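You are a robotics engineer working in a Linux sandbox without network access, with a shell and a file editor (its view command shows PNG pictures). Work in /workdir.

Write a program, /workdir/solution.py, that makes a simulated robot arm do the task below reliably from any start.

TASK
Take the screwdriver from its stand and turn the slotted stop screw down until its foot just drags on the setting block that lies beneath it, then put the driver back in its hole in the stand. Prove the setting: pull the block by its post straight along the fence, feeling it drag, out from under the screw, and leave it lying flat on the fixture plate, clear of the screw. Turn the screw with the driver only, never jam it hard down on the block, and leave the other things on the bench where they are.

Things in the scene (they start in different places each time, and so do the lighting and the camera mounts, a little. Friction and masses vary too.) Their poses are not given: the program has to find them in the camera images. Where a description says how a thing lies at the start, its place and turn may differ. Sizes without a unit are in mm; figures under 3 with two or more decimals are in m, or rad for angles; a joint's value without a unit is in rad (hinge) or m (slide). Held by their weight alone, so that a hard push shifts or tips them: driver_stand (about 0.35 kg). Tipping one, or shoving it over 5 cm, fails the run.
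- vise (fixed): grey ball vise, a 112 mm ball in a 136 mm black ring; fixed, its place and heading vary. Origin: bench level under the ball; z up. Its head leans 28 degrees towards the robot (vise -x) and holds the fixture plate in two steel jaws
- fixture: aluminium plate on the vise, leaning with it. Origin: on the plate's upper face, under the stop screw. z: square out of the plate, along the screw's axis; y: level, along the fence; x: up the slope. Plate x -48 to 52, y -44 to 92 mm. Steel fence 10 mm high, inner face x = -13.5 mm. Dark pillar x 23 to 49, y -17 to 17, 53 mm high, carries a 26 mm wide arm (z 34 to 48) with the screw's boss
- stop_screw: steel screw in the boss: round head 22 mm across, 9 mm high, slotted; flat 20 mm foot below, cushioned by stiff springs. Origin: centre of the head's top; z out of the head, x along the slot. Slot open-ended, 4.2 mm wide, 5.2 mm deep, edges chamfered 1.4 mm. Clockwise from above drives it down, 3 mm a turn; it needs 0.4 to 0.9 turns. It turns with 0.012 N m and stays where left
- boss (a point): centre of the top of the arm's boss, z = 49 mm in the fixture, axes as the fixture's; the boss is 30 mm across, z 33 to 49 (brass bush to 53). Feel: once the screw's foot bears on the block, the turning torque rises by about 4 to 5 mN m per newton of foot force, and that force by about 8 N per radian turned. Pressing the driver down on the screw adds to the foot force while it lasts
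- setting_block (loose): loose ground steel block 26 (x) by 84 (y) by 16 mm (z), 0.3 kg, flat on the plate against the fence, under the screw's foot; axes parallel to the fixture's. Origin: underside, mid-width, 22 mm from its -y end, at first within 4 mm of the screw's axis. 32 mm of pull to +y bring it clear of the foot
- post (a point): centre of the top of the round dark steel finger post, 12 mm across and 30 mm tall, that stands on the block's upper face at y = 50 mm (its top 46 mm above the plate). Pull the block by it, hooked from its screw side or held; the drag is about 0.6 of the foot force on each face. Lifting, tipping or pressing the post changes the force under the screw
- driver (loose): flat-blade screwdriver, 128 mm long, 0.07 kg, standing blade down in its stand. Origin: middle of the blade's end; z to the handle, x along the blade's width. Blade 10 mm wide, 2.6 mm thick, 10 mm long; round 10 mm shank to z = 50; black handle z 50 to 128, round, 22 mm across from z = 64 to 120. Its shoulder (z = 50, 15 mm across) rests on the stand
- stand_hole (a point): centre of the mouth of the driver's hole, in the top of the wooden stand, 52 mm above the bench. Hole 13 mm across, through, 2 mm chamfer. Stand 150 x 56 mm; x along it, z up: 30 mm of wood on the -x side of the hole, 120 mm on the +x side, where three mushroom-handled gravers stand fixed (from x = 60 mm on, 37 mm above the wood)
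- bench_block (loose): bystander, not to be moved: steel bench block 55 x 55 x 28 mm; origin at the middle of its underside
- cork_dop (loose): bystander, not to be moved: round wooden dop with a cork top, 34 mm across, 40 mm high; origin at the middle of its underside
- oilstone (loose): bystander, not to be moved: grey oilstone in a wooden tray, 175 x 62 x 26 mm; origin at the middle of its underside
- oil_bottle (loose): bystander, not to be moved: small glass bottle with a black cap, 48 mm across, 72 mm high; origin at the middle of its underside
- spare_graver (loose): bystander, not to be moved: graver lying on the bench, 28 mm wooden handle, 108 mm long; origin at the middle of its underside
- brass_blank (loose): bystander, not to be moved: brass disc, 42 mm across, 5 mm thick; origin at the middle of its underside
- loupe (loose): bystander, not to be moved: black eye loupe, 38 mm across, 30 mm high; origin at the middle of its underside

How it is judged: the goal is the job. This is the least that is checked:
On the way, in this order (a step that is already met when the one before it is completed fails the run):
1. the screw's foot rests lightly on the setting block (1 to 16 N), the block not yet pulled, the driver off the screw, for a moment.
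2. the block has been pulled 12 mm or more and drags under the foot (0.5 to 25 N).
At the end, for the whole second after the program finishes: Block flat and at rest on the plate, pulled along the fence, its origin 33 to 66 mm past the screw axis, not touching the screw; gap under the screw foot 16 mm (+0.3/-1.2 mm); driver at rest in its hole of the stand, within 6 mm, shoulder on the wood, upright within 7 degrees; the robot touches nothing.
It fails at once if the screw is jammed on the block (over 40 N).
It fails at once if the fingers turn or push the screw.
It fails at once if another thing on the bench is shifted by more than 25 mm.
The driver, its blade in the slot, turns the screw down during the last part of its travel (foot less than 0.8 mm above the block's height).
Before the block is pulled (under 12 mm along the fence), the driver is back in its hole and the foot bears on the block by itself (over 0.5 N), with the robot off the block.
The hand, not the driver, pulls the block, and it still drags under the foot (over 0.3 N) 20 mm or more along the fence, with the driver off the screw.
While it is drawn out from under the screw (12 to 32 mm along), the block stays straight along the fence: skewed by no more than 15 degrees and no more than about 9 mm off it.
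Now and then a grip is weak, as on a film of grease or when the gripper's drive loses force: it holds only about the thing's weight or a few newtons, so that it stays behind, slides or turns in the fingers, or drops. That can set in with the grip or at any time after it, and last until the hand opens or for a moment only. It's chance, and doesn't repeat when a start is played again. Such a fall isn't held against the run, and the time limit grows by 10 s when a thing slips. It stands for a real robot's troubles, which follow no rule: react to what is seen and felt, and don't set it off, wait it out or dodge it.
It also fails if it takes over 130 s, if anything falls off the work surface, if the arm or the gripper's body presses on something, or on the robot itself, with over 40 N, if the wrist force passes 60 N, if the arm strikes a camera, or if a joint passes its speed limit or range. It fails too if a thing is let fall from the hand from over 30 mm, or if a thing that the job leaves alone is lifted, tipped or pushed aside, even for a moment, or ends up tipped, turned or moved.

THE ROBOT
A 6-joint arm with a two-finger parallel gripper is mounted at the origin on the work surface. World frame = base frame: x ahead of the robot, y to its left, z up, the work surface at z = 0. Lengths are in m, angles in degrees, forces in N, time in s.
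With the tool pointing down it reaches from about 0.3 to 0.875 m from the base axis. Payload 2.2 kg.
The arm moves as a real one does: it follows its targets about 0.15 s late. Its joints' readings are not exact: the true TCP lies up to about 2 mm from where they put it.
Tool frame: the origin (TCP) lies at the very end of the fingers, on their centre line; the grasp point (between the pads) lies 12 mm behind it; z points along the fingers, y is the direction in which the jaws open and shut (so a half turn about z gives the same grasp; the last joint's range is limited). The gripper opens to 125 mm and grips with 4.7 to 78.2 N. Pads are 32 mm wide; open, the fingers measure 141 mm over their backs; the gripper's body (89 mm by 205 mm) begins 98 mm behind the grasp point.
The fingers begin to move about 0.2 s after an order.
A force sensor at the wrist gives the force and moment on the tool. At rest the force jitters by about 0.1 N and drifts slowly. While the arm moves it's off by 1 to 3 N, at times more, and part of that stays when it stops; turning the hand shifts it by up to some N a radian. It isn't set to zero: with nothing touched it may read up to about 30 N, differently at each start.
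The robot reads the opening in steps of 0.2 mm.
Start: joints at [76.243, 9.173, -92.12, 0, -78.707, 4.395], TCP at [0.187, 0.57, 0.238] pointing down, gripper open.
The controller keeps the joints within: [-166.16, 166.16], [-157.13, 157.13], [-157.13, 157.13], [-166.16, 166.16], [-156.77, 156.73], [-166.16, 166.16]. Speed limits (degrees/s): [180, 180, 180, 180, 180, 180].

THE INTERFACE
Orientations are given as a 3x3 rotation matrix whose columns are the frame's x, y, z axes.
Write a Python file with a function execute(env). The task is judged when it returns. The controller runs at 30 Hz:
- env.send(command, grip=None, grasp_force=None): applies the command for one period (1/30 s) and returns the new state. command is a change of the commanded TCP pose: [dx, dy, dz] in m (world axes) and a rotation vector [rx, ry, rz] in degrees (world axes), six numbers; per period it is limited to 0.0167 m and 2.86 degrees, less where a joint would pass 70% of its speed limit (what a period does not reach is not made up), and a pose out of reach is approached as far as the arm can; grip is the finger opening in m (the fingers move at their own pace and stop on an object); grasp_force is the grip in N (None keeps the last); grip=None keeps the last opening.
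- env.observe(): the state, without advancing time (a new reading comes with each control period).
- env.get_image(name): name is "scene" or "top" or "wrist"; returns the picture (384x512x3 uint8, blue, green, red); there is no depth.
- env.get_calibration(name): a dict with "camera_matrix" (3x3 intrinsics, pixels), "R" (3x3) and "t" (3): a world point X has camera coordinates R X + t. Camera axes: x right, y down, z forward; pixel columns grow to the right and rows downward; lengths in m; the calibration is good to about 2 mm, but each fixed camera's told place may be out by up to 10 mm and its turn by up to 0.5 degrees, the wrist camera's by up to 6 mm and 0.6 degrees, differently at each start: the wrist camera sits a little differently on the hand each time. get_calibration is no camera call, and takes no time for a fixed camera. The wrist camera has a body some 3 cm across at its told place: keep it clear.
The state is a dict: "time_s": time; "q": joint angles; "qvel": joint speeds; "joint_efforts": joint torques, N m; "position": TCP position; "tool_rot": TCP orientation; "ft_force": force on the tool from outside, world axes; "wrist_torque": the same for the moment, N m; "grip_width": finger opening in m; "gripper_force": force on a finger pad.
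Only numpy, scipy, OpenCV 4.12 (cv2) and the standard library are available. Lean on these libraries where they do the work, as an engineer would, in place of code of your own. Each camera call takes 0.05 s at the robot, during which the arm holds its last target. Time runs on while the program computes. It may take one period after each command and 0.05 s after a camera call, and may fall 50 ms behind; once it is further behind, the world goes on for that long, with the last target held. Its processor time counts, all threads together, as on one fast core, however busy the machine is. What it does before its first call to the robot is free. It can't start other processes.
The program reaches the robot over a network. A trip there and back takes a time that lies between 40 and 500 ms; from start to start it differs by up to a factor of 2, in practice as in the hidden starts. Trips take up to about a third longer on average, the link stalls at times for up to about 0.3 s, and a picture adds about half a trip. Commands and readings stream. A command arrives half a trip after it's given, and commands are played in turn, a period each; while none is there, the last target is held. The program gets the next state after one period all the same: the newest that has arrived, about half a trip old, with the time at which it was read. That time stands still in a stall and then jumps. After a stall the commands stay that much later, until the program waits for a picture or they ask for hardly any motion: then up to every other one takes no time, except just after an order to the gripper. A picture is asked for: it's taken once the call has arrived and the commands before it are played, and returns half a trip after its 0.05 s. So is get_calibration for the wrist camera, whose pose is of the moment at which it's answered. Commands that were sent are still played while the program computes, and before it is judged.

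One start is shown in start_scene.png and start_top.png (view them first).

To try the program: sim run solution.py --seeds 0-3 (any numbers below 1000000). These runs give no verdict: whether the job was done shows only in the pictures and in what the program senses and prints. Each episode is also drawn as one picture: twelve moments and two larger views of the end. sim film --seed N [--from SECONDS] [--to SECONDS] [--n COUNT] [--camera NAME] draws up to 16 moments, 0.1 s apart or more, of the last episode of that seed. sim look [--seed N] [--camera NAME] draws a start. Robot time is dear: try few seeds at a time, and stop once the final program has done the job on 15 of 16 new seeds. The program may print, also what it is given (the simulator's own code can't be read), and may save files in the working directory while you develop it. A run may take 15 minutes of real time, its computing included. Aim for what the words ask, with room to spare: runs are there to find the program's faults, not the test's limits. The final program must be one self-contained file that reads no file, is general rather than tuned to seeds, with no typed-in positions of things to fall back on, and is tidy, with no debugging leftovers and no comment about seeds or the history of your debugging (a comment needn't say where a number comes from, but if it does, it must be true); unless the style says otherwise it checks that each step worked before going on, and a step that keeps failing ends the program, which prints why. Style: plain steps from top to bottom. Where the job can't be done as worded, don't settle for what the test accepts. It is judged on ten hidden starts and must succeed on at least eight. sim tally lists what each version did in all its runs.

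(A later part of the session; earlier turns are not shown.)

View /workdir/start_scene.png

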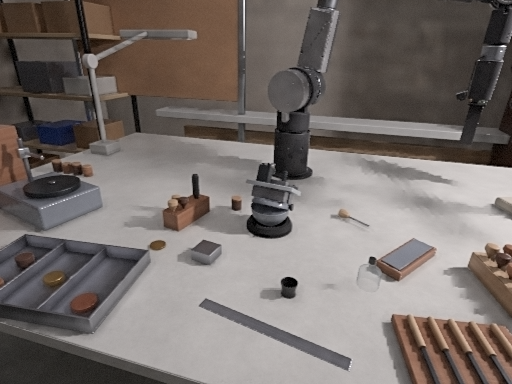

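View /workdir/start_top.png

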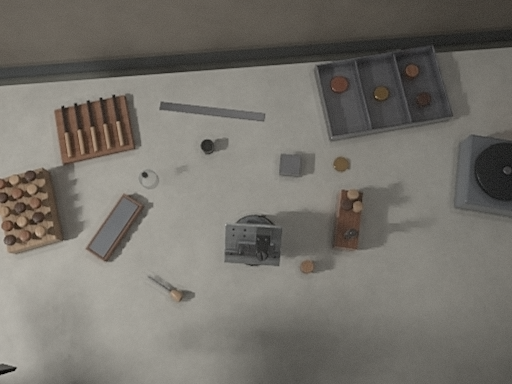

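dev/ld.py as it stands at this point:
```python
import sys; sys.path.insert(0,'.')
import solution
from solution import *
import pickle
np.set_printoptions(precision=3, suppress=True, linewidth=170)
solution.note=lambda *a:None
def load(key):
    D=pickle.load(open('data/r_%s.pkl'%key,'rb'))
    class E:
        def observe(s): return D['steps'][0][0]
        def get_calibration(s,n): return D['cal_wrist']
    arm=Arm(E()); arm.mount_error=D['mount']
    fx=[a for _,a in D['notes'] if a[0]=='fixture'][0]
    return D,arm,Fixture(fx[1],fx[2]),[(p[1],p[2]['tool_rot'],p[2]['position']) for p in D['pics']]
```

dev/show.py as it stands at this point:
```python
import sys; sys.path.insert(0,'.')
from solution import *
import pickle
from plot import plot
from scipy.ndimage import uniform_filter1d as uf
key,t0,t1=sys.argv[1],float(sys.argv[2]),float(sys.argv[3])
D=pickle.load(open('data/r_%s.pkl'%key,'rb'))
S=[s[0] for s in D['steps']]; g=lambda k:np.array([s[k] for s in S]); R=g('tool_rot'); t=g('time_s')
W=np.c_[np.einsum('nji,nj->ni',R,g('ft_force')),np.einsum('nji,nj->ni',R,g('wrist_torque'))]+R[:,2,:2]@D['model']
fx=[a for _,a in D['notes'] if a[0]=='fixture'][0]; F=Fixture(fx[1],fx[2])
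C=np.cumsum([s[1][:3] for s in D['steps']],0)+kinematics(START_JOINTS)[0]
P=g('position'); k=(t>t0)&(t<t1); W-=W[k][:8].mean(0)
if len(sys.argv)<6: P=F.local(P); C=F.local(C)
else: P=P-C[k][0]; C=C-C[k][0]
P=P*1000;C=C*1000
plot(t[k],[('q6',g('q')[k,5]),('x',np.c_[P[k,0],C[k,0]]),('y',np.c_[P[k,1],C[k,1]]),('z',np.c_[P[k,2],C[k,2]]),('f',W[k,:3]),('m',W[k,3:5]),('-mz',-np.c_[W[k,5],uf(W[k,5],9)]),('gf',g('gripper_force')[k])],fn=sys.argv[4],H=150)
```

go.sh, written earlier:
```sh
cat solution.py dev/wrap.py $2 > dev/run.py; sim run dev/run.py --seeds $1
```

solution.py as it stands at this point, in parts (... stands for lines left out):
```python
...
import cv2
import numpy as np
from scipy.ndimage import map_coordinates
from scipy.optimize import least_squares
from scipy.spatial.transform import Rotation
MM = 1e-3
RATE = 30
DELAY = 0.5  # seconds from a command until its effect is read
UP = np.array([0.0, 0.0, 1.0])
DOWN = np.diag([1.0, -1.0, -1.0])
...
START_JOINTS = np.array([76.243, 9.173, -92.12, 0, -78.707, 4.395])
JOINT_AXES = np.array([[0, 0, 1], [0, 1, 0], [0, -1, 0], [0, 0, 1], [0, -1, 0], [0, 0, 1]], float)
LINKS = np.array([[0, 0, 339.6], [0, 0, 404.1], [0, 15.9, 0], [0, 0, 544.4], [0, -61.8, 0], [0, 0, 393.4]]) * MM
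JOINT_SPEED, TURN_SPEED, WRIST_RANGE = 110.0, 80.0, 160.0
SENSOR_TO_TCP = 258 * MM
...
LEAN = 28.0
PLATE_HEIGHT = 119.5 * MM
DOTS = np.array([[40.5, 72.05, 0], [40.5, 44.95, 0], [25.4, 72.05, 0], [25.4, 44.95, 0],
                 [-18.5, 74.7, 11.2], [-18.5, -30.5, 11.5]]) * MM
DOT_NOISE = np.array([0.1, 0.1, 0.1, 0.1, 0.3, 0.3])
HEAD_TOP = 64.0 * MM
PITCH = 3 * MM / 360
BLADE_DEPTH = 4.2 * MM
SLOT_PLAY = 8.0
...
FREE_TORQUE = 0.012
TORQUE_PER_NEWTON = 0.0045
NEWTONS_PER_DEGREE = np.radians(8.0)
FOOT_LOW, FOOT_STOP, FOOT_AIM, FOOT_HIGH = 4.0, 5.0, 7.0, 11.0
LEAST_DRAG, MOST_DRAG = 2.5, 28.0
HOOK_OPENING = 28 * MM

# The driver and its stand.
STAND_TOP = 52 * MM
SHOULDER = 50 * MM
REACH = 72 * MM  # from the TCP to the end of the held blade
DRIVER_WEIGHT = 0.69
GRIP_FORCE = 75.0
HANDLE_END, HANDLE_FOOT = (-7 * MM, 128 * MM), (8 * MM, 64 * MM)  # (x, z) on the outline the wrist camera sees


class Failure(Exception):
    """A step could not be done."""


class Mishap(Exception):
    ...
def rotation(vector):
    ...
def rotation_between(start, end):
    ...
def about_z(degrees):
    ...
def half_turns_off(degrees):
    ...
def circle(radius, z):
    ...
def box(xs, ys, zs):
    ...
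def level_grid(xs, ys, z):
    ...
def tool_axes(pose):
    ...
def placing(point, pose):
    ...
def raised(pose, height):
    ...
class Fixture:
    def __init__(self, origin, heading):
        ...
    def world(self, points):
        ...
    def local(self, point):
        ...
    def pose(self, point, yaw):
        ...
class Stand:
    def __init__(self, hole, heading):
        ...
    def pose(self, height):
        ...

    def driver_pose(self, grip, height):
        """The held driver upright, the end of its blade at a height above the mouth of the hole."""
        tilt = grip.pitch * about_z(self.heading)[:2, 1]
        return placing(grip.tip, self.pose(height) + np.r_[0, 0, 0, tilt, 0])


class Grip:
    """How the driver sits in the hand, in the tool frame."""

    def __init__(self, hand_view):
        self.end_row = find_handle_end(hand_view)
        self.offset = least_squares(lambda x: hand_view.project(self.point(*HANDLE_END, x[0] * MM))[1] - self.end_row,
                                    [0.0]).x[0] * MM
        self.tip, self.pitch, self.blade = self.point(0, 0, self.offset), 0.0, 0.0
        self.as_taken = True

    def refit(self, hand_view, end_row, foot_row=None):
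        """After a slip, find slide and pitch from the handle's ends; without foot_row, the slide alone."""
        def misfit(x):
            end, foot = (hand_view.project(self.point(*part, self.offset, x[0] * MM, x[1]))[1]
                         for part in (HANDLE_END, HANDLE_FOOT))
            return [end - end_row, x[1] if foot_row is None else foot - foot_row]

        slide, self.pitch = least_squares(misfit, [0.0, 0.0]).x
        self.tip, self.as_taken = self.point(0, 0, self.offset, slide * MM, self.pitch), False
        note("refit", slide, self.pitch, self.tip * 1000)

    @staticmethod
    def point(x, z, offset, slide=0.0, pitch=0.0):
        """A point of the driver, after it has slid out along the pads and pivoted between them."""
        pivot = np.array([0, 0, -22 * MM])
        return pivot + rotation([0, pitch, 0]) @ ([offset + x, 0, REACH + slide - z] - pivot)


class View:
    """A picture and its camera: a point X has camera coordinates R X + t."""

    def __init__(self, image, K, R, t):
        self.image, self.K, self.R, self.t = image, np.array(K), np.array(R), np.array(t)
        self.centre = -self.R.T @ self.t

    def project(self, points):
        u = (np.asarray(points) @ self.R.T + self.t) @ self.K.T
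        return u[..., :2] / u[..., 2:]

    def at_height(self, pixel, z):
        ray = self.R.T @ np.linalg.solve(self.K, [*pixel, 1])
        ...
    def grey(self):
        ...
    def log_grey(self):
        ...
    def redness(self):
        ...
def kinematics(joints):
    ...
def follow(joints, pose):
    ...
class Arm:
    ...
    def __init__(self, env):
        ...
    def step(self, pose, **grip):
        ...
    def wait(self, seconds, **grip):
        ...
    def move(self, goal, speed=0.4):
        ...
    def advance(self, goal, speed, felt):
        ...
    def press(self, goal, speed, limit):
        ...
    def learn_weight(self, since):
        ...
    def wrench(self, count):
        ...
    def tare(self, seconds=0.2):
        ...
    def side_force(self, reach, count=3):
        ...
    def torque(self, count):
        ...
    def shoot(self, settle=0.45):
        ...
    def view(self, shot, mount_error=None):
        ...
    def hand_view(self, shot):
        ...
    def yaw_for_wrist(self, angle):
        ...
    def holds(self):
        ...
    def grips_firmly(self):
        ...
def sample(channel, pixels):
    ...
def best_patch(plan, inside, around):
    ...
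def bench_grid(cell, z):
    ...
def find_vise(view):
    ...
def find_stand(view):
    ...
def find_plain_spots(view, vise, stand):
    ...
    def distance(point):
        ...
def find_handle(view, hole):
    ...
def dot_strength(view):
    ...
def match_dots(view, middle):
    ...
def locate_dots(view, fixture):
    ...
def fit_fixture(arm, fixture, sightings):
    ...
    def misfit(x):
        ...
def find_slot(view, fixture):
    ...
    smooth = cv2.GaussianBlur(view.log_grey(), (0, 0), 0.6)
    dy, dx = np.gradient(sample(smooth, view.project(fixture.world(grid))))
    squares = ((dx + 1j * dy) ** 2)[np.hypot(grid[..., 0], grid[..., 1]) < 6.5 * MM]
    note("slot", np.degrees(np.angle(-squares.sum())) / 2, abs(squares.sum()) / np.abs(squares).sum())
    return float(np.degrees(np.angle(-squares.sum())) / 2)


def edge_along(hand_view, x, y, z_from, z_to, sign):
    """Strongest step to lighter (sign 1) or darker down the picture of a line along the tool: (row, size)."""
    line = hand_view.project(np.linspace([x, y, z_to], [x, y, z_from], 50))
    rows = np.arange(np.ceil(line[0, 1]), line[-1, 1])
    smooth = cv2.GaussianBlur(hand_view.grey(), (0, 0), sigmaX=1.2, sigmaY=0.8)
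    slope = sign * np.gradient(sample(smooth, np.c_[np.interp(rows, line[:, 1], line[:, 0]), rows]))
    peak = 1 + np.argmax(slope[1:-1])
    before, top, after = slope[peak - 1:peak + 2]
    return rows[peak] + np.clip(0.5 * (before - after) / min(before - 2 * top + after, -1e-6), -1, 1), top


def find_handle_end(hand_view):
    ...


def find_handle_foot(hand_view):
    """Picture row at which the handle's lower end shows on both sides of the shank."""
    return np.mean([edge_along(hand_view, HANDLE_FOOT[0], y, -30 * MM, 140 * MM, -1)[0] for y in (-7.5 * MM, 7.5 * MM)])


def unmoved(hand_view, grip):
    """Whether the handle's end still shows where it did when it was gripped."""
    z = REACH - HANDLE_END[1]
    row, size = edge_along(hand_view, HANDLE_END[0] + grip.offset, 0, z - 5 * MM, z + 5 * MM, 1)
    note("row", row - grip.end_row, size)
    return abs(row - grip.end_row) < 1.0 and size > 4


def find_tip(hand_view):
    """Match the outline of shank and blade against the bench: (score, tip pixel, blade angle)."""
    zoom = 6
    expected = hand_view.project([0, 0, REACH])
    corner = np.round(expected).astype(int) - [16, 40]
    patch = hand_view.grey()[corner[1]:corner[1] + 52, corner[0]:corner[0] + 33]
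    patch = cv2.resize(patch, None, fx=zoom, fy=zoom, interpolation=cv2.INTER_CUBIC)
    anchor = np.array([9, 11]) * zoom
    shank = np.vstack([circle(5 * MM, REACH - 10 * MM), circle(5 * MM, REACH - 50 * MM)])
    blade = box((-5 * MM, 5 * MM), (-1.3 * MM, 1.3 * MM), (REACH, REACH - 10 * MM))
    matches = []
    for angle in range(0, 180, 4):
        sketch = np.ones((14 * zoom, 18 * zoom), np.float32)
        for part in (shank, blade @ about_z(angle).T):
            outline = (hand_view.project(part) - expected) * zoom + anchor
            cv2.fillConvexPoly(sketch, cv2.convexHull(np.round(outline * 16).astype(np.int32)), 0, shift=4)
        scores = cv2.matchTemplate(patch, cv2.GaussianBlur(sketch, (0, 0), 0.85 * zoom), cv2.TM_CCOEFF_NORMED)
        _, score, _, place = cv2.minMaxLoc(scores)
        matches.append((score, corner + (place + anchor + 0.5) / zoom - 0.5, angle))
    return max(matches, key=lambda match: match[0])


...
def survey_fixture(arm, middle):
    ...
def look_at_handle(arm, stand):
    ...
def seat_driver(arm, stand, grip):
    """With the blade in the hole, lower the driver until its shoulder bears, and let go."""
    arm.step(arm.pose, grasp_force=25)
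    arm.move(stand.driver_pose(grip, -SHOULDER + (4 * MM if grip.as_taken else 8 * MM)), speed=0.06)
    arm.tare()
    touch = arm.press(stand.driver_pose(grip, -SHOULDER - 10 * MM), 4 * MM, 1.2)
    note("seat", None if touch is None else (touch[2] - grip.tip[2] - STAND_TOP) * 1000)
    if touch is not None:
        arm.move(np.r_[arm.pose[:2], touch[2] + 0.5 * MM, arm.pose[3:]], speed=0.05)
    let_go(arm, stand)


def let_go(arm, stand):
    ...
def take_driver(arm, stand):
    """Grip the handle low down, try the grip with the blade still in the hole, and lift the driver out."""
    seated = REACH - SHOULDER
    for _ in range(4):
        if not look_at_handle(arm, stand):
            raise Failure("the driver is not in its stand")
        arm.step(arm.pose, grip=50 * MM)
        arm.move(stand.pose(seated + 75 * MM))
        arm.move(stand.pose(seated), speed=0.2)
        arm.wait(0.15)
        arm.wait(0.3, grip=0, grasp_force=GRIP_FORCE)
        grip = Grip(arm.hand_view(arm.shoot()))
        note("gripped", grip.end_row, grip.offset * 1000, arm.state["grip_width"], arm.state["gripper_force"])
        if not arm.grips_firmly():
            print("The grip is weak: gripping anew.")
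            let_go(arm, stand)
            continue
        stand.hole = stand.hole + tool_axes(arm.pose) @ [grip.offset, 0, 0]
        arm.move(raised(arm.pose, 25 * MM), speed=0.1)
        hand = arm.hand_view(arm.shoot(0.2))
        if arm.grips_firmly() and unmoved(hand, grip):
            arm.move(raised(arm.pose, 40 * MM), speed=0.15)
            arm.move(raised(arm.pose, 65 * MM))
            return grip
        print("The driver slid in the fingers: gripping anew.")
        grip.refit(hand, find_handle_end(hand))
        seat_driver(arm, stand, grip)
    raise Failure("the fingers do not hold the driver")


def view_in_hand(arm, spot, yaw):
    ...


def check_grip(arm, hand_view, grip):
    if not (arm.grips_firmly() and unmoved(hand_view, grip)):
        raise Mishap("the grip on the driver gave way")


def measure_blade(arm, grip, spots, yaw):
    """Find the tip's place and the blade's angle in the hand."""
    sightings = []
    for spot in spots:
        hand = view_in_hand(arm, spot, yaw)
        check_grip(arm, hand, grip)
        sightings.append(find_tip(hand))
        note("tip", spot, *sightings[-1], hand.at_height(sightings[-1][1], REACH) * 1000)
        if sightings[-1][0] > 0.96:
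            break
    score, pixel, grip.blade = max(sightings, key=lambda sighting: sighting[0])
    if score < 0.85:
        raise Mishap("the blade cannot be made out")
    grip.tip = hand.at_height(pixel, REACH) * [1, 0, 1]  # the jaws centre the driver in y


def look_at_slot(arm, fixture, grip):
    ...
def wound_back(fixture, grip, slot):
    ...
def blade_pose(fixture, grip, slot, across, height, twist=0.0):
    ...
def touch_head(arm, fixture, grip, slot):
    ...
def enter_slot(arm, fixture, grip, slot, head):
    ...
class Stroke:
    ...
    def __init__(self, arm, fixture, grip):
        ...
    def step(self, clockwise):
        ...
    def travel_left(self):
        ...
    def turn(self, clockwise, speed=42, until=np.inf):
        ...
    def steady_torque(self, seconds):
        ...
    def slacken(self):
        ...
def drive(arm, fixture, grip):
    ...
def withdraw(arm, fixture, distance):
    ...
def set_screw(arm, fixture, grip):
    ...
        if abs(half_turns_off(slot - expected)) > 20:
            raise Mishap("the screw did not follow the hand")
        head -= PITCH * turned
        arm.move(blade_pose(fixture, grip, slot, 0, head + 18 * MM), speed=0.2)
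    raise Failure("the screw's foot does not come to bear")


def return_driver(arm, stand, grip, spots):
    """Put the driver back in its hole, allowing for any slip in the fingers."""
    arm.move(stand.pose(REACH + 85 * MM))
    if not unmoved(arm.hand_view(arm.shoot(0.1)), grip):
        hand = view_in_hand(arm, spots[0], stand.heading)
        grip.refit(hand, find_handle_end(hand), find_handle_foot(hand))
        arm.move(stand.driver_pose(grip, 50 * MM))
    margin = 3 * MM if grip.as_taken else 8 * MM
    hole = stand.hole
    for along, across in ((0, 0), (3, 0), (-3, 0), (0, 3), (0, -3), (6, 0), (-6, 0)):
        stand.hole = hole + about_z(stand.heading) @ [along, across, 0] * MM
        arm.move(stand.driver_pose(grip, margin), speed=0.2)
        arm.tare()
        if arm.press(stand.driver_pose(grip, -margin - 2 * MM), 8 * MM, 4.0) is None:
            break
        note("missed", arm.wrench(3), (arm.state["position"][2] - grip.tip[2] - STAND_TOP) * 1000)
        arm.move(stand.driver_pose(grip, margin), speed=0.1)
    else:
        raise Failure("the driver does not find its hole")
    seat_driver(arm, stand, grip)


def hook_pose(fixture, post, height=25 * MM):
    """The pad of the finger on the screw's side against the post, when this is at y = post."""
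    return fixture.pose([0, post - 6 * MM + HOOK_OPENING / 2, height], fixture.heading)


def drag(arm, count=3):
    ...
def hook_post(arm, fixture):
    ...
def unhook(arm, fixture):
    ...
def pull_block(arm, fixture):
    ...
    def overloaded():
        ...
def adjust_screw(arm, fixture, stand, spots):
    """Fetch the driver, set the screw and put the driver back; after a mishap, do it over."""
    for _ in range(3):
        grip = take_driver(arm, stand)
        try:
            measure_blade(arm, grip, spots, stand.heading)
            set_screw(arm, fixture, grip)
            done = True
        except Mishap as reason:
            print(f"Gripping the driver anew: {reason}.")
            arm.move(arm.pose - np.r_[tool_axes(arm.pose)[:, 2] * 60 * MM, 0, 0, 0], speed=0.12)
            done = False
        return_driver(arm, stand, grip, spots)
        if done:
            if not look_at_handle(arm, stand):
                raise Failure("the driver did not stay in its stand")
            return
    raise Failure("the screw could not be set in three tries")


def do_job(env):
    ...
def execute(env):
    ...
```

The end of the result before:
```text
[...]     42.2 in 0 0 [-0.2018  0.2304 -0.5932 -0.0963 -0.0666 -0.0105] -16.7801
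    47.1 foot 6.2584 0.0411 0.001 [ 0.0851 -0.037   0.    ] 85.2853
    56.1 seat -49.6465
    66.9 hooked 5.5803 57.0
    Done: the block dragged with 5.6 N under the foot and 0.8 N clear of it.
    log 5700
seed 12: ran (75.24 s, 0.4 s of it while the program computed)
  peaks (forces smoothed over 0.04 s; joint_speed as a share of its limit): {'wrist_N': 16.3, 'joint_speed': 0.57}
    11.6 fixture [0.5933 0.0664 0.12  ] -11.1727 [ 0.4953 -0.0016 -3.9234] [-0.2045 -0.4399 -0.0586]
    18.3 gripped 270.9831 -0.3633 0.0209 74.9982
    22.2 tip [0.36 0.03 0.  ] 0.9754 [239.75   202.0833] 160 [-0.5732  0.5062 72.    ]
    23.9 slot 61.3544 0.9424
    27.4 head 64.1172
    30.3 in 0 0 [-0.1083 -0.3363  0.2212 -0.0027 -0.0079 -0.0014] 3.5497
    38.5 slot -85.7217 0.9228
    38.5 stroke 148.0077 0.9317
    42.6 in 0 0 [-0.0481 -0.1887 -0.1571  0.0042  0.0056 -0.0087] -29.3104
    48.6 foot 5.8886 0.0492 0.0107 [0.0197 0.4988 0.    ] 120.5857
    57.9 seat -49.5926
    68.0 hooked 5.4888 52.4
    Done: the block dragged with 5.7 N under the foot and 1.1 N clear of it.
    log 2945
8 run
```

```bash
cd /workdir; python3 - <<'E'
s=open('solution.py').read()
def rep(a,b):
    global s
    assert s.count(a)==1,(s.count(a),a); s=s.replace(a,b)
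rep('''        stand.hole = stand.hole + tool_axes(arm.pose) @ [grip.offset, 0, 0]
''','''        stand.hole = stand.hole + tool_axes(arm.pose) @ [grip.offset, 0, 0]
''')
rep('''def measure_blade(arm, grip, spots, yaw):''','''def measure_blade(arm, stand, grip, spots):''')
rep("        hand = view_in_hand(arm, spot, yaw)\n        check_grip","        hand = view_in_hand(arm, spot, stand.heading)\n        check_grip")
rep("measure_blade(arm, grip, spots, stand.heading)","measure_blade(arm, stand, grip, spots)")
rep('''    grip.tip = hand.at_height(pixel, REACH) * [1, 0, 1]  # the jaws centre the driver in y
''','''    # The jaws centre the driver in y. The hole lies where the tip was when it was gripped.
    correction = (hand.at_height(pixel, REACH) - grip.tip) * [1, 0, 0]
    grip.tip, stand.hole = grip.tip + correction, stand.hole + tool_axes(arm.pose) @ correction
''')
rep("((0, 0), (3, 0), (-3, 0), (0, 3), (0, -3), (6, 0), (-6, 0))","((0, 0), (-3, 0), (3, 0), (0, 3), (0, -3), (-6, 0), (6, 0))")
rep("-margin - 2 * MM), 8 * MM, 4.0)","-margin - 2 * MM), 7 * MM, 8.0)")
open('solution.py','w').write(s)
E
cat > dev/inj.py <<'E'

_note, _send = note, _Env.send
INJ = dict(q={}, n=0, weak=False, seen=set())
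def plan(delay, *orders):
    for i, o in enumerate(orders): INJ['q'][INJ['n'] + delay + i] = o
def note(*a):
    global FOOT_STOP
    _note(*a)
    key = int(abs(REC['steps'][0][0]['ft_force'][0]) * 1000)
    first = a[0] not in INJ['seen']; INJ['seen'].add(a[0])
    if not first:
        return
    o = REC['notes'][0][1][1]; near = lambda x, y: abs(o[0] - x) + abs(o[1] - y) < .004
    if near(.5503, .0789) and a[0] == 'tip': plan(30, dict(grip=.0226), dict(grip=0.))      # slide in transit
    if near(.538, .0189) and a[0] == 'in': plan(40, dict(grasp_force=4.7))                    # lasting weak drive
    if near(.5793, .0521):
        if a[0] == 'gripped': plan(5, *[dict(grip=.0226)] * 4, dict(grip=0.))                # stays behind
        if a[0] == 'head': FOOT_STOP = 13                                                   # overshoot
        if a[0] == 'foot': FOOT_STOP = 5
def send(s, c, **k):
    k.update(INJ['q'].pop(INJ['n'], {})); INJ['n'] += 1
    return _send(s, c, **k)
_Env.send = send
E
sh go.sh 2-4 dev/inj.py | grep -v  -e drawn -e printed
```

```text
seed 2: ran (112.05 s, 0.49 s of it while the program computed)
  peaks (forces smoothed over 0.04 s; joint_speed as a share of its limit): {'wrist_N': 18.39, 'joint_speed': 0.58}
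    10.7 fixture [0.551  0.0785 0.1191] -14.4629 [1.8369 5.8607 0.7622] [-0.0325 -0.1491 -0.1243]
    13.6 handle [ 0.4907 -0.2744  0.052 ]
    14.6 handle [ 0.4907 -0.274   0.052 ]
    17.0 gripped 275.8854 1.1235 0.0209 74.9983
    18.1 row 0.0117 44.1965
    20.6 row -0.0782 46.2714
    20.6 tip [ 0.385 -0.015  0.   ] 0.9867 [242.5833 206.0833] 120 [ 0.4176  0.4158 72.    ]
    22.3 row -0.0399 45.8009
    22.3 slot -32.4749 0.9698
    26.3 head 64.358
    29.2 in 0 0 [-0.1051  0.1767 -0.2709  0.0065 -0.0152  0.0103] -32.5621
    Gripping the driver anew: the grip on the driver gave way.
    40.8 row 1.9298 45.5283
    42.3 refit -8.9698 -5.1603 [-6.5288  0.     62.7866]
    46.3 missed [-0.6885 -0.4158 -8.7415  0.2456 -0.2781  0.0018] -0.2769
    49.2 missed [-1.432  -1.4544 -8.9153  0.3769 -0.5051 -0.0039] -0.3585
    52.1 missed [-0.6525 -0.8992 -8.7004  0.2157 -0.2631 -0.0123] -0.2789
    55.0 missed [-1.9678 -1.0797 -8.9077  0.369  -0.5124 -0.0002] -0.2957
    57.9 missed [-1.4263 -1.1486 -8.3894  0.3655 -0.4822  0.0019] -0.3303
    64.8 seat -44.8019
    67.4 handle [ 0.4872 -0.2734  0.052 ]
    69.8 gripped 275.0875 1.6072 0.0209 74.9991
    71.0 row 0.047 42.9729
    73.3 row 0.0635 43.7494
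    73.3 tip [ 0.385 -0.015  0.   ] 0.9861 [242.25   205.4167] 96 [ 1.0951  0.0908 72.    ]
    75.0 row -0.0176 44.1729
    75.0 slot -13.9592 0.9838
    79.2 head 63.0399
    82.2 in 0 0 [-0.1831  0.0448  0.0847  0.0014  0.0068 -0.0025] -27.1585
    86.1 foot 6.4901 0.0425 0.0013 [ 0.9351 -0.0268  0.    ] 35.9763
    88.5 row -0.1106 42.7989
    94.7 seat -49.6827
    97.1 handle [ 0.4867 -0.2736  0.052 ]
    105.1 hooked 5.8471 55.1579
    Done: the block dragged with 6.1 N under the foot and 0.5 N clear of it.
    log 100282
seed 3: ran (94.81 s, 0.42 s of it while the program computed)
  peaks (forces smoothed over 0.04 s; joint_speed as a share of its limit): {'wrist_N': 10.8, 'joint_speed': 0.55}
    10.8 fixture [0.5387 0.0187 0.1201] 2.903 [ 1.3218  1.9047 -2.0816] [-0.1056 -0.4406 -0.1304]
    13.8 handle [ 0.4658 -0.267   0.052 ]
    14.7 handle [ 0.4662 -0.267   0.052 ]
    17.1 gripped 271.5781 0.5176 0.0209 74.9977
    18.2 row -0.0534 45.1742
    20.3 row 0.0155 44.8576
    20.3 tip [ 0.395 -0.09   0.   ] 0.9918 [240.0833 202.75  ] 168 [ 0.1925 -0.0262 72.    ]
    21.8 row 0.1115 44.578
    21.8 slot -88.2504 0.946
    25.6 head 64.1192
    28.5 in 0 0 [-0.0436 -0.0283  0.0346  0.0042 -0.0075  0.0043] -70.8431
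    Gripping the driver anew: the grip on the driver gave way.
    41.2 row -0.1274 43.3595
    47.3 seat -49.3609
    49.6 handle [ 0.4652 -0.267   0.052 ]
    52.1 gripped 270.7614 1.0021 0.0209 74.997
    53.2 row -0.0087 50.913
    55.3 row 0.0238 49.1497
    55.3 tip [ 0.395 -0.09   0.   ] 0.9894 [240.25   202.4167] 164 [ 0.5269  0.1377 72.    ]
    56.8 row 0.088 46.56
    56.8 slot 54.7721 0.9247
    60.5 head 62.2328
    63.5 in 0 0 [-0.0627 -0.086  -0.1261 -0.0003  0.0004  0.0004] -29.8976
    68.8 foot 5.0644 0.0433 0.0086 [0.1651 0.489  0.    ] 92.3747
    71.6 row 0.0421 47.9185
    77.7 seat -49.3034
    80.1 handle [ 0.4637 -0.2666  0.052 ]
    87.8 hooked 4.1963 54.1053
    Done: the block dragged with 4.2 N under the foot and 1.0 N clear of it.
    WEAK [30.1083 51.5167 75.1333] 505
    log 103440
seed 4: ran (92.97 s, 0.42 s of it while the program computed)
  peaks (forces smoothed over 0.04 s; joint_speed as a share of its limit): {'wrist_N': 14.32, 'joint_speed': 0.56}
    11.1 fixture [0.5797 0.0517 0.1185] -14.2859 [ 0.943  -0.6539  2.1815] [-0.1683 -0.3139 -0.3982]
    13.9 handle [ 0.5074 -0.2384  0.052 ]
    14.9 handle [ 0.5078 -0.238   0.052 ]
    17.4 gripped 263.9177 1.3935 0.0219 4.085
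    The grip is weak: gripping anew.
    19.7 handle [ 0.507  -0.2376  0.052 ]
    22.2 gripped 262.6514 2.1586 0.0209 74.9983
    23.4 row 0.0578 48.8244
    25.7 row 0.1228 44.5362
    25.7 tip [ 0.425 -0.01   0.   ] 0.9886 [240.5833 199.4167] 12 [ 1.1667  0.1166 72.    ]
    27.5 row 0.21 47.8514
    27.5 slot -33.1766 0.9671
    32.1 head 65.0917
    35.0 in 0 0 [-0.0159 -0.1048  0.0862  0.0048  0.0013 -0.0045] -110.3172
    43.8 foot 11.0365 0.0774 0.0157 [-0.0977  0.2245  0.    ] 152.327
    53.0 row 0.1962 47.361
    53.0 slot 71.9802 0.9431
    53.0 stroke 262.2976 7.4544
    57.3 in 0 0 [-0.0629  0.0728 -0.0887  0.0007 -0.0013 -0.0008] -35.4409
    60.3 foot 12.8464 0.0812 0.0114 [0.0682 2.569  0.    ] -11.2884
    66.7 foot 8.0795 0.039 -0.0094 [ 0.0502 -0.4555  0.    ] -54.3067
    69.2 row -0.0335 45.4909
    75.6 seat -49.4922
    78.1 handle [ 0.5062 -0.2372  0.052 ]
    85.9 hooked 8.2659 53.5789
    Done: the block dragged with 8.9 N under the foot and 0.9 N clear of it.
    WEAK [17.4083] 12
    log 108546
3 run
```

```bash
cd /workdir; cat > dev/t.py <<'E'
from ld import *
out=[]
D,arm,F,sh=load(100282)
for i,p in enumerate(D['pics']):
    if p[0]=='wrist' and p[2]['grip_width']<.025 and 20<p[2]['time_s']<44:
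        h=arm.hand_view(sh[i]); print(p[2]['time_s'],find_handle_end(h),[edge_along(h,.008,y,-.03,.14,-1) for y in(-.0075,.0075)],find_tip(h))
        out.append(cv2.resize(p[1],None,fx=5,fy=5,interpolation=cv2.INTER_CUBIC)[950:1500,1030:1380])
cv2.imwrite('m.png',np.hstack(out))
for key in (3779,101101,3440,8546,1691,3834,2038,139,3806,2433,5700,2945):
    D,arm,F,sh=load(key)
    t=[t for t,a in D['notes'] if a[0]=='tip'][0]; i=np.argmin([abs(p[2]['time_s']-t) for p in D['pics']]); h=arm.hand_view(sh[i]); g=Grip(h)
    print(key,np.array([edge_along(h,.008,y,-.03,.14,-1)[0] for y in(-.0075,.0075)])-h.project(g.point(*HANDLE_FOOT,g.offset))[1])
D=load(103440)[0]; print([(s[0]['time_s'],round(s[0]['gripper_force'],1)) for s in D['steps'] if 74.3<s[0]['time_s']<76.5][::2])
E
python3 dev/t.py; python3 dev/show.py 100282 27.5 41 p.png
```

View /workdir/m.png

View /workdir/p.png

```text
20.6167 275.80977357923985 [(np.float64(224.807982519269), np.float32(21.755001)), (np.float64(218.70229196548462), np.float32(22.535114))] (0.986702561378479, array([242.583, 206.083]), 120)
22.3333 275.8383694291115 [(np.float64(224.2654471695423), np.float32(19.954939)), (np.float64(219.23463271558285), np.float32(23.021164))] (0.7354699969291687, array([249.583, 187.917]), 88)
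38.1333 277.81199648976326 [(np.float64(186.0), np.float32(19.948467)), (np.float64(219.1502589136362), np.float32(24.20557))] (0.745539665222168, array([240.917, 213.417]), 16)
40.7833 277.8118127286434 [(np.float64(224.8738212287426), np.float32(19.196331)), (np.float64(219.6643714606762), np.float32(21.032385))] (0.961139976978302, array([245.083, 186.25 ]), 68)
42.2917 277.84054385125637 [(np.float64(224.90353214740753), np.float32(21.104515)), (np.float64(219.70132219791412), np.float32(22.216143))] (0.9867202639579773, array([242.417, 206.083]), 108)
3779 [0.641 0.436]
101101 [-1.817 -0.04 ]
3440 [7.364 0.511]
8546 [0.365 1.557]
1691 [1.074 1.231]
3834 [-0.554  1.273]
2038 [1.173 1.575]
139 [-0.735  1.477]
3806 [5.788 0.014]
2433 [-0.099  1.802]
5700 [-0.027  2.202]
2945 [-0.521  0.521]
[(74.3083, 75.0), (74.375, 75.0), (74.4333, 75.0), (74.5083, 75.0), (74.575, 75.0), (74.6333, 75.0), (74.7, 75.0), (74.775, 75.0), (74.8417, 75.0), (74.8833, 75.0), (74.975, 24.9), (75.0333, 24.9), (75.1083, 25.0), (75.1583, 11.7), (75.2333, 10.6), (75.3, 10.6), (75.375, 10.6), (75.4417, 10.6), (75.5, 10.6), (75.5583, 10.6), (75.6333, 10.6), (75.7, 10.6), (75.7667, 10.6), (75.8333, 10.6), (75.8833, 10.6), (75.975, 10.6), (76.0333, 10.6), (76.0917, 10.6), (76.175, 10.6), (76.2333, 10.6), (76.3, 10.6), (76.35, 10.6), (76.4417, 10.6)]
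```

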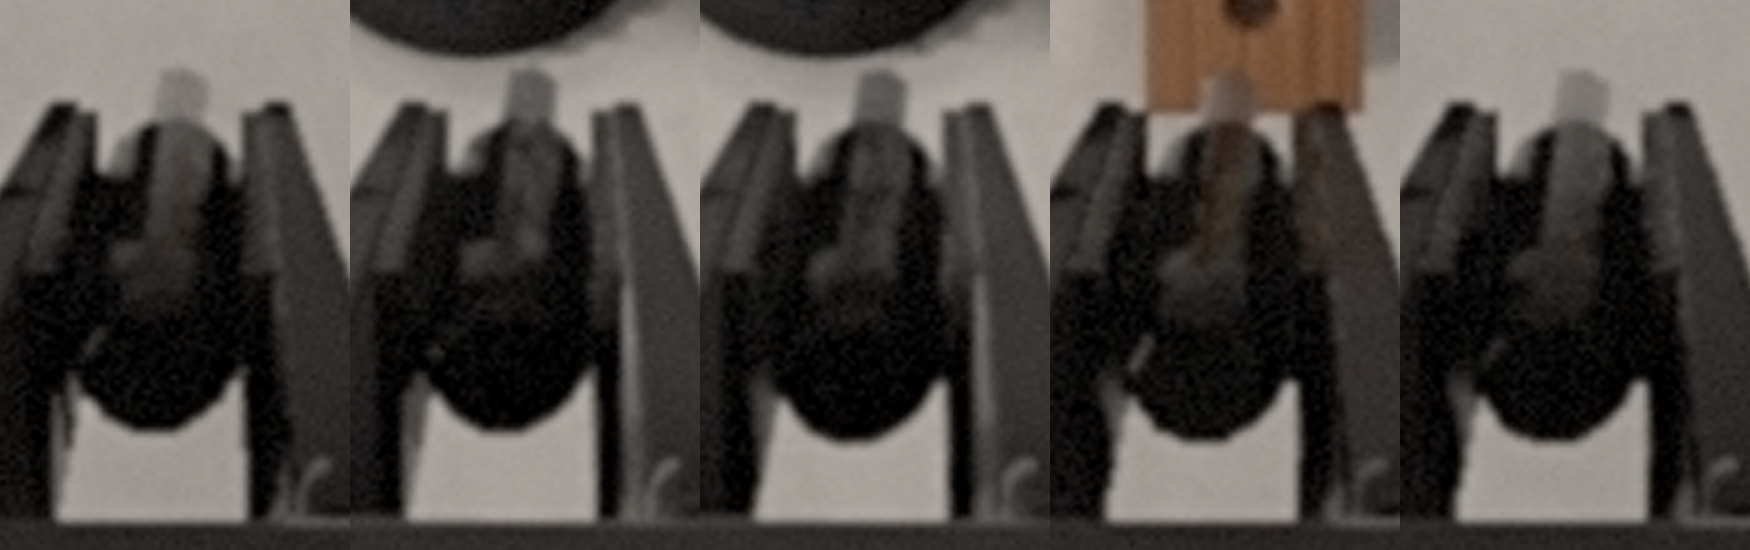

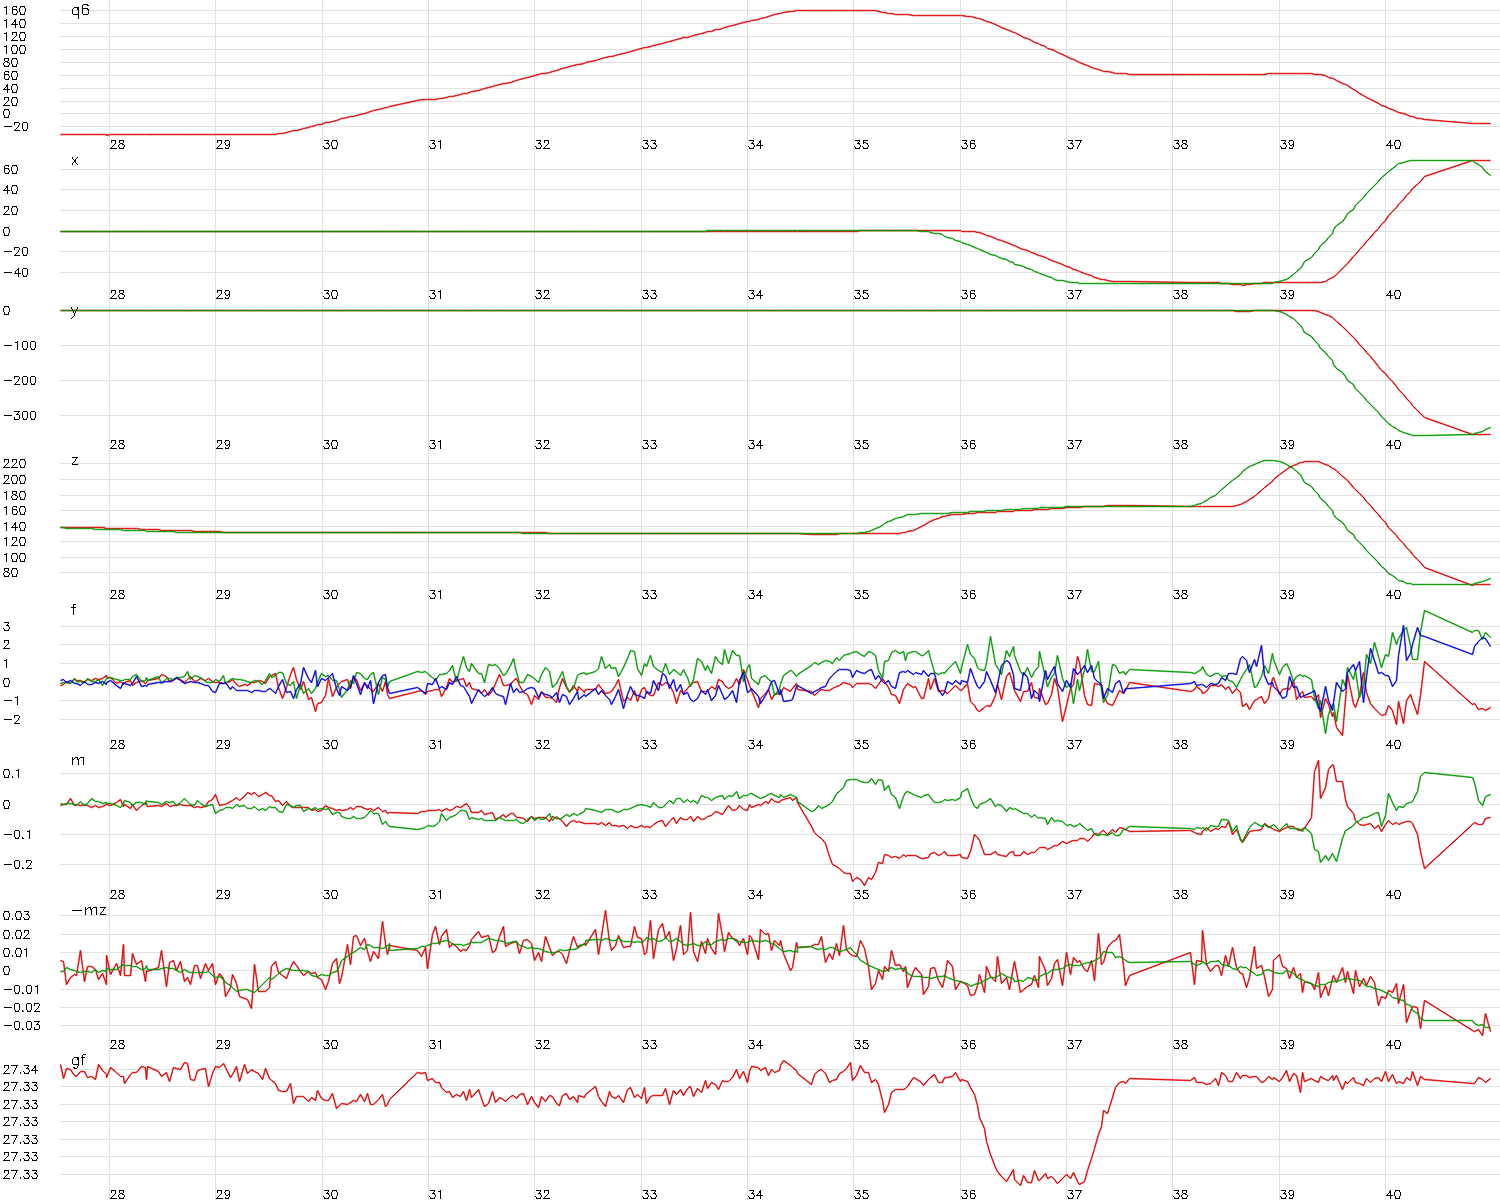

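```bash
cd /workdir; cat > dev/faults.py <<'E'
import pickle,glob,sys,os,numpy as np
for f in sorted(glob.glob('data/r_*.pkl'),key=os.path.getmtime)[-int(sys.argv[1]):]:
    D=pickle.load(open(f,'rb')); want=0; last=-9; ev=[]
    for s,c,k in D['steps']:
        t=s['time_s']
        if k.get('grasp_force') and k['grasp_force']!=want: want=k['grasp_force']; last=t
        if k.get('grip') is not None: last=t
        if t-last>.8 and .015<s['grip_width']<.0225 and s['gripper_force']<.8*want:
            if ev and t-ev[-1][1]<1.3: ev[-1][1]=t
            else: ev.append([t,t,round(s['gripper_force'],1),want])
    print(f,ev)
E
python3 dev/faults.py 30
python3 - <<'E'
s=open('solution.py').read()
def rep(a,b):
    global s
    assert s.count(a)==1,(s.count(a),a); s=s.replace(a,b)
def between(a,b,new):
    global s
    i=s.index(a); j=s.index(b,i); s=s[:i]+new+s[j:]
rep("HANDLE_END, HANDLE_FOOT = (-7 * MM, 128 * MM), (8 * MM, 64 * MM)  # (x, z) on the outline the wrist camera sees\n",
    "HANDLE_END = np.array([-7 * MM, 0, REACH - 128 * MM])  # in the tool frame: the rim that the wrist camera sees lowest\n")
between("class Grip:","class View:",'''class Grip:
    """How the driver sits in the hand: its tip in the tool frame, its pitch and the blade's angle."""

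    def __init__(self, hand_view):
        self.end_row = find_handle_end(hand_view)[0]
        self.offset = least_squares(lambda x: hand_view.project(HANDLE_END + [x[0] * MM, 0, 0])[1] - self.end_row,
                                    [0.0]).x[0] * MM
        self.tip, self.pitch, self.blade = np.array([self.offset, 0, REACH]), 0.0, 0.0
        self.as_taken = True

    def unmoved(self, hand_view):
        """Whether the handle's end still shows where it did when it was gripped."""
        row, contrast = find_handle_end(hand_view, self.offset, -5 * MM, 5 * MM)
        note("row", row - self.end_row, contrast)
        return abs(row - self.end_row) < 1.0 and contrast > 4

    def refit(self, hand_view, tip_row=None):
        """Find how far the driver slid along the pads and, if its tip is seen, how it pivoted between them."""
        end_row = find_handle_end(hand_view)[0]
        pivot = np.array([0, 0, -22 * MM])

        def ends(slide, pitch):
            points = np.array([HANDLE_END, [0, 0, REACH]]) + [self.offset, 0, slide * MM]
            return pivot + (points - pivot) @ rotation([0, pitch, 0]).T

        def misfit(x):
            end, tip = hand_view.project(ends(*x))[:, 1]
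            return [end - end_row, x[1] if tip_row is None else tip - tip_row]

        slide, self.pitch = least_squares(misfit, [0.0, 0.0]).x
        self.tip, self.as_taken = ends(slide, self.pitch)[1], False
        note("refit", slide, self.pitch, self.tip * 1000)


''')
between("def edge_along","def find_tip",'''def find_handle_end(hand_view, offset=0.0, least_slide=-12 * MM, most_slide=60 * MM):
    """Picture row and contrast of the held handle's upper end, dark against the bench between the fingers."""
    line = hand_view.project(HANDLE_END + np.linspace([offset, 0, most_slide], [offset, 0, least_slide], 50))
    rows = np.arange(np.ceil(line[0, 1]), line[-1, 1])
    smooth = cv2.GaussianBlur(hand_view.grey(), (0, 0), sigmaX=1.2, sigmaY=0.8)
    slope = np.gradient(sample(smooth, np.c_[np.interp(rows, line[:, 1], line[:, 0]), rows]))
    peak = 1 + np.argmax(slope[1:-1])
    before, top, after = slope[peak - 1:peak + 2]
    return rows[peak] + np.clip(0.5 * (before - after) / min(before - 2 * top + after, -1e-6), -1, 1), top


''')
rep('''def find_tip(hand_view):
    """Match the outline of shank and blade against the bench: (score, tip pixel, blade angle)."""''','''def find_tip(hand_view, search=8, rows=14):
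    """Match the outline of shank and blade against the bench: (score, tip pixel, blade angle).

    The tip is sought within search pixels of its usual row, with a sketch that is rows pixels high.
    """''')
rep('''    corner = np.round(expected).astype(int) - [16, 40]
    patch = hand_view.grey()[corner[1]:corner[1] + 52, corner[0]:corner[0] + 33]
''','''    corner = np.round(expected).astype(int) - [13, 11 + search]
    patch = hand_view.grey()[corner[1]:corner[1] + rows + 2 * search, corner[0]:corner[0] + 27]
''')
rep("np.ones((14 * zoom,","np.ones((rows * zoom,")
s=s.replace("unmoved(hand, grip)","grip.unmoved(hand)").replace("unmoved(hand_view, grip)","grip.unmoved(hand_view)").replace("unmoved(arm.hand_view(arm.shoot(0.1)), grip)","grip.unmoved(arm.hand_view(arm.shoot(0.1)))")
rep("grip.refit(hand, find_handle_end(hand))","grip.refit(hand)")
between("def return_driver","def hook_pose",'''def return_driver(arm, stand, grip, spots):
    """Put the driver back in its hole, allowing for any slip in the fingers."""
    arm.move(stand.pose(REACH + 85 * MM))
    if not (grip.unmoved(arm.hand_view(arm.shoot(0.1))) and arm.holds()):
        hand = view_in_hand(arm, spots[0], stand.heading)
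        grip.refit(hand, find_tip(hand, search=30, rows=10)[1][1])
        arm.move(stand.driver_pose(grip, 50 * MM))
    hole, wood, margin = stand.hole, 0.0, grip.doubt
    for along, across in ((0, 0), (-3, 0), (3, 0), (0, 3), (0, -3), (-6, 0), (6, 0)):
        stand.hole = hole + about_z(stand.heading) @ [along, across, 0] * MM
        arm.move(stand.driver_pose(grip, wood + margin), speed=0.2)
        arm.tare()
        touch = arm.press(stand.driver_pose(grip, wood - margin - 2 * MM), 7 * MM, 8.0)
        if touch is None:
            seat_driver(arm, stand, grip)
            return
        wood, margin = touch[2] - stand.driver_pose(grip, 0)[2] + 1 * MM, 2.5 * MM
        note("missed", arm.wrench(3), wood * 1000)
        arm.move(stand.driver_pose(grip, wood + margin), speed=0.1)
    raise Failure("the driver does not find its hole")


''')
rep("        self.as_taken = True\n","        self.doubt = 3.5 * MM  # how far off the tip's height may be\n")
rep("self.tip, self.as_taken = ends(slide, self.pitch)[1], False","self.tip, self.doubt = ends(slide, self.pitch)[1], 7 * MM")
rep("-SHOULDER + (4 * MM if grip.as_taken else 8 * MM))","-SHOULDER + grip.doubt + 0.5 * MM)")
open('solution.py','w').write(s)
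E
cat > dev/t.py <<'E'
from ld import *
solution.note=print
D,arm,F,sh=load(100282)
T=[p[2]['time_s'] for p in D['pics']]; I=lambda t:np.argmin(np.abs(np.array(T)-t))
g=Grip(arm.hand_view(sh[I(17)]))
for t in (20.6,42.3):
    h=arm.hand_view(sh[I(t)]); r=find_tip(h,30,10); print(r,find_tip(h)); g.refit(h,r[1][1])
E
python3 dev/t.py
```

```text
data/r_1101.pkl []
data/r_3779.pkl []
data/r_8546.pkl []
data/r_282.pkl []
data/r_101101.pkl []
data/r_3440.pkl []
data/r_2038.pkl []
data/r_1691.pkl []
data/r_139.pkl []
data/r_3834.pkl []
data/r_3806.pkl []
data/r_5700.pkl []
data/r_2945.pkl []
data/r_2433.pkl []
data/r_103440.pkl [[75.525, 77.8083, 10.6, 25]]
data/r_108546.pkl []
data/r_100282.pkl [[22.4917, 46.0917, 27.3, 75.0]]
(0.9742386341094971, array([242.583, 206.083]), 104) (0.986702561378479, array([242.583, 206.083]), 120)
refit -0.31322718822354 -0.390368152254802 [ 0.484  0.    71.692]
(0.974431574344635, array([242.417, 206.25 ]), 100) (0.9867202639579773, array([242.417, 206.083]), 108)
refit -2.35965460111754 -0.16575603198299463 [ 0.857  0.    69.643]
```

```bash
cd /workdir; cat > dev/inj.py <<'E'

_note, _send = note, _Env.send
INJ = dict(q={}, n=0, seen=[])
def plan(delay, *orders):
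    for i, o in enumerate(orders): INJ['q'][INJ['n'] + delay + i] = o
def note(*a):
    _note(*a)
    INJ['seen'].append(a[0]); n = INJ['seen'].count(a[0])
    o = REC['notes'][0][1][1]; near = lambda x, y: abs(o[0] - x) + abs(o[1] - y) < .004
    if a[0] == 'tip' and n == 2: raise Failure('test over')
    if near(.5503, .0789) and a[0] == 'row' and n == 1: plan(48, *[dict(grip=.0226)] * 4, dict(grip=0.))
    if near(.538, .0189) and a[0] == 'slot' and n == 1: plan(2, *[dict(grip=.0226)] * 4, dict(grip=0.))
    if near(.5793, .0521) and a[0] == 'tip' and n == 1: plan(10, *[dict(grip=.0226)] * 12, dict(grip=0.))
def send(s, c, **k):
    k.update(INJ['q'].pop(INJ['n'], {})); INJ['n'] += 1
    return _send(s, c, **k)
_Env.send = send
E
sh go.sh 2-4 dev/inj.py | grep -v  -e printed
```

```text
seed 2: ran (22.06 s, 0.34 s of it while the program computed)
  peaks (forces smoothed over 0.04 s; joint_speed as a share of its limit): {'wrist_N': 5.55, 'joint_speed': 0.58}
    10.8 fixture [0.551  0.0785 0.1192] -14.4669 [0.4819 5.0484 0.506 ] [-0.184   0.094  -0.1207]
    13.5 handle [ 0.4903 -0.2744  0.052 ]
    14.5 handle [ 0.4903 -0.274   0.052 ]
    17.1 gripped 275.3034 1.1623 0.0209 74.9989
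    18.2 row -0.0132 41.0762
    Stopped: the driver fell.
    log 200282
seed 3: ran (32.9 s, 0.42 s of it while the program computed)
  peaks (forces smoothed over 0.04 s; joint_speed as a share of its limit): {'wrist_N': 5.57, 'joint_speed': 0.56}
    10.9 fixture [0.5389 0.0188 0.12  ] 2.8973 [ 1.0391  1.716  -1.7014] [-0.1414 -0.3919 -0.1467]
    13.8 handle [ 0.4658 -0.2674  0.052 ]
    14.7 handle [ 0.4662 -0.267   0.052 ]
    17.1 gripped 271.5765 0.3194 0.0209 74.9978
    18.2 row -0.0448 45.3986
    20.3 row 0.0094 44.8403
    20.4 tip [ 0.395 -0.09   0.   ] 0.992 [240.0833 202.75  ] 168 [ 0.1706  0.0063 72.    ]
    21.8 row 0.1064 44.7923
    21.8 slot -87.4536 0.9542
    Gripping the driver anew: the blade did not meet the screw's head.
    30.2 row 4.4235 1.9757
    Stopped: the driver fell.
    log 203440
seed 4: ran (28.26 s, 0.41 s of it while the program computed)
  peaks (forces smoothed over 0.04 s; joint_speed as a share of its limit): {'wrist_N': 5.53, 'joint_speed': 0.56}
    11.0 fixture [0.5799 0.0517 0.1184] -14.2859 [1.1672 0.1086 2.003 ] [-0.0501 -0.3545 -0.4058]
    13.8 handle [ 0.5074 -0.2384  0.052 ]
    14.8 handle [ 0.5082 -0.238   0.052 ]
    17.3 gripped 264.1614 1.7356 0.0209 74.9978
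    18.5 row -0.0378 49.4889
    20.8 row 0.041 42.6687
    20.9 tip [ 0.425 -0.01   0.   ] 0.9883 [240.5833 200.4167] 12 [ 0.3331  0.0864 72.    ]
    Gripping the driver anew: the grip on the driver gave way.
    25.4 row -0.8347 2.6334
    Stopped: the driver fell.
    log 208546
seed 2 drawn, picture: /workdir/pics/film_27_2.png
seed 3 drawn, picture: /workdir/pics/film_27_3.png
seed 4 drawn, picture: /workdir/pics/film_27_4.png
3 run
```

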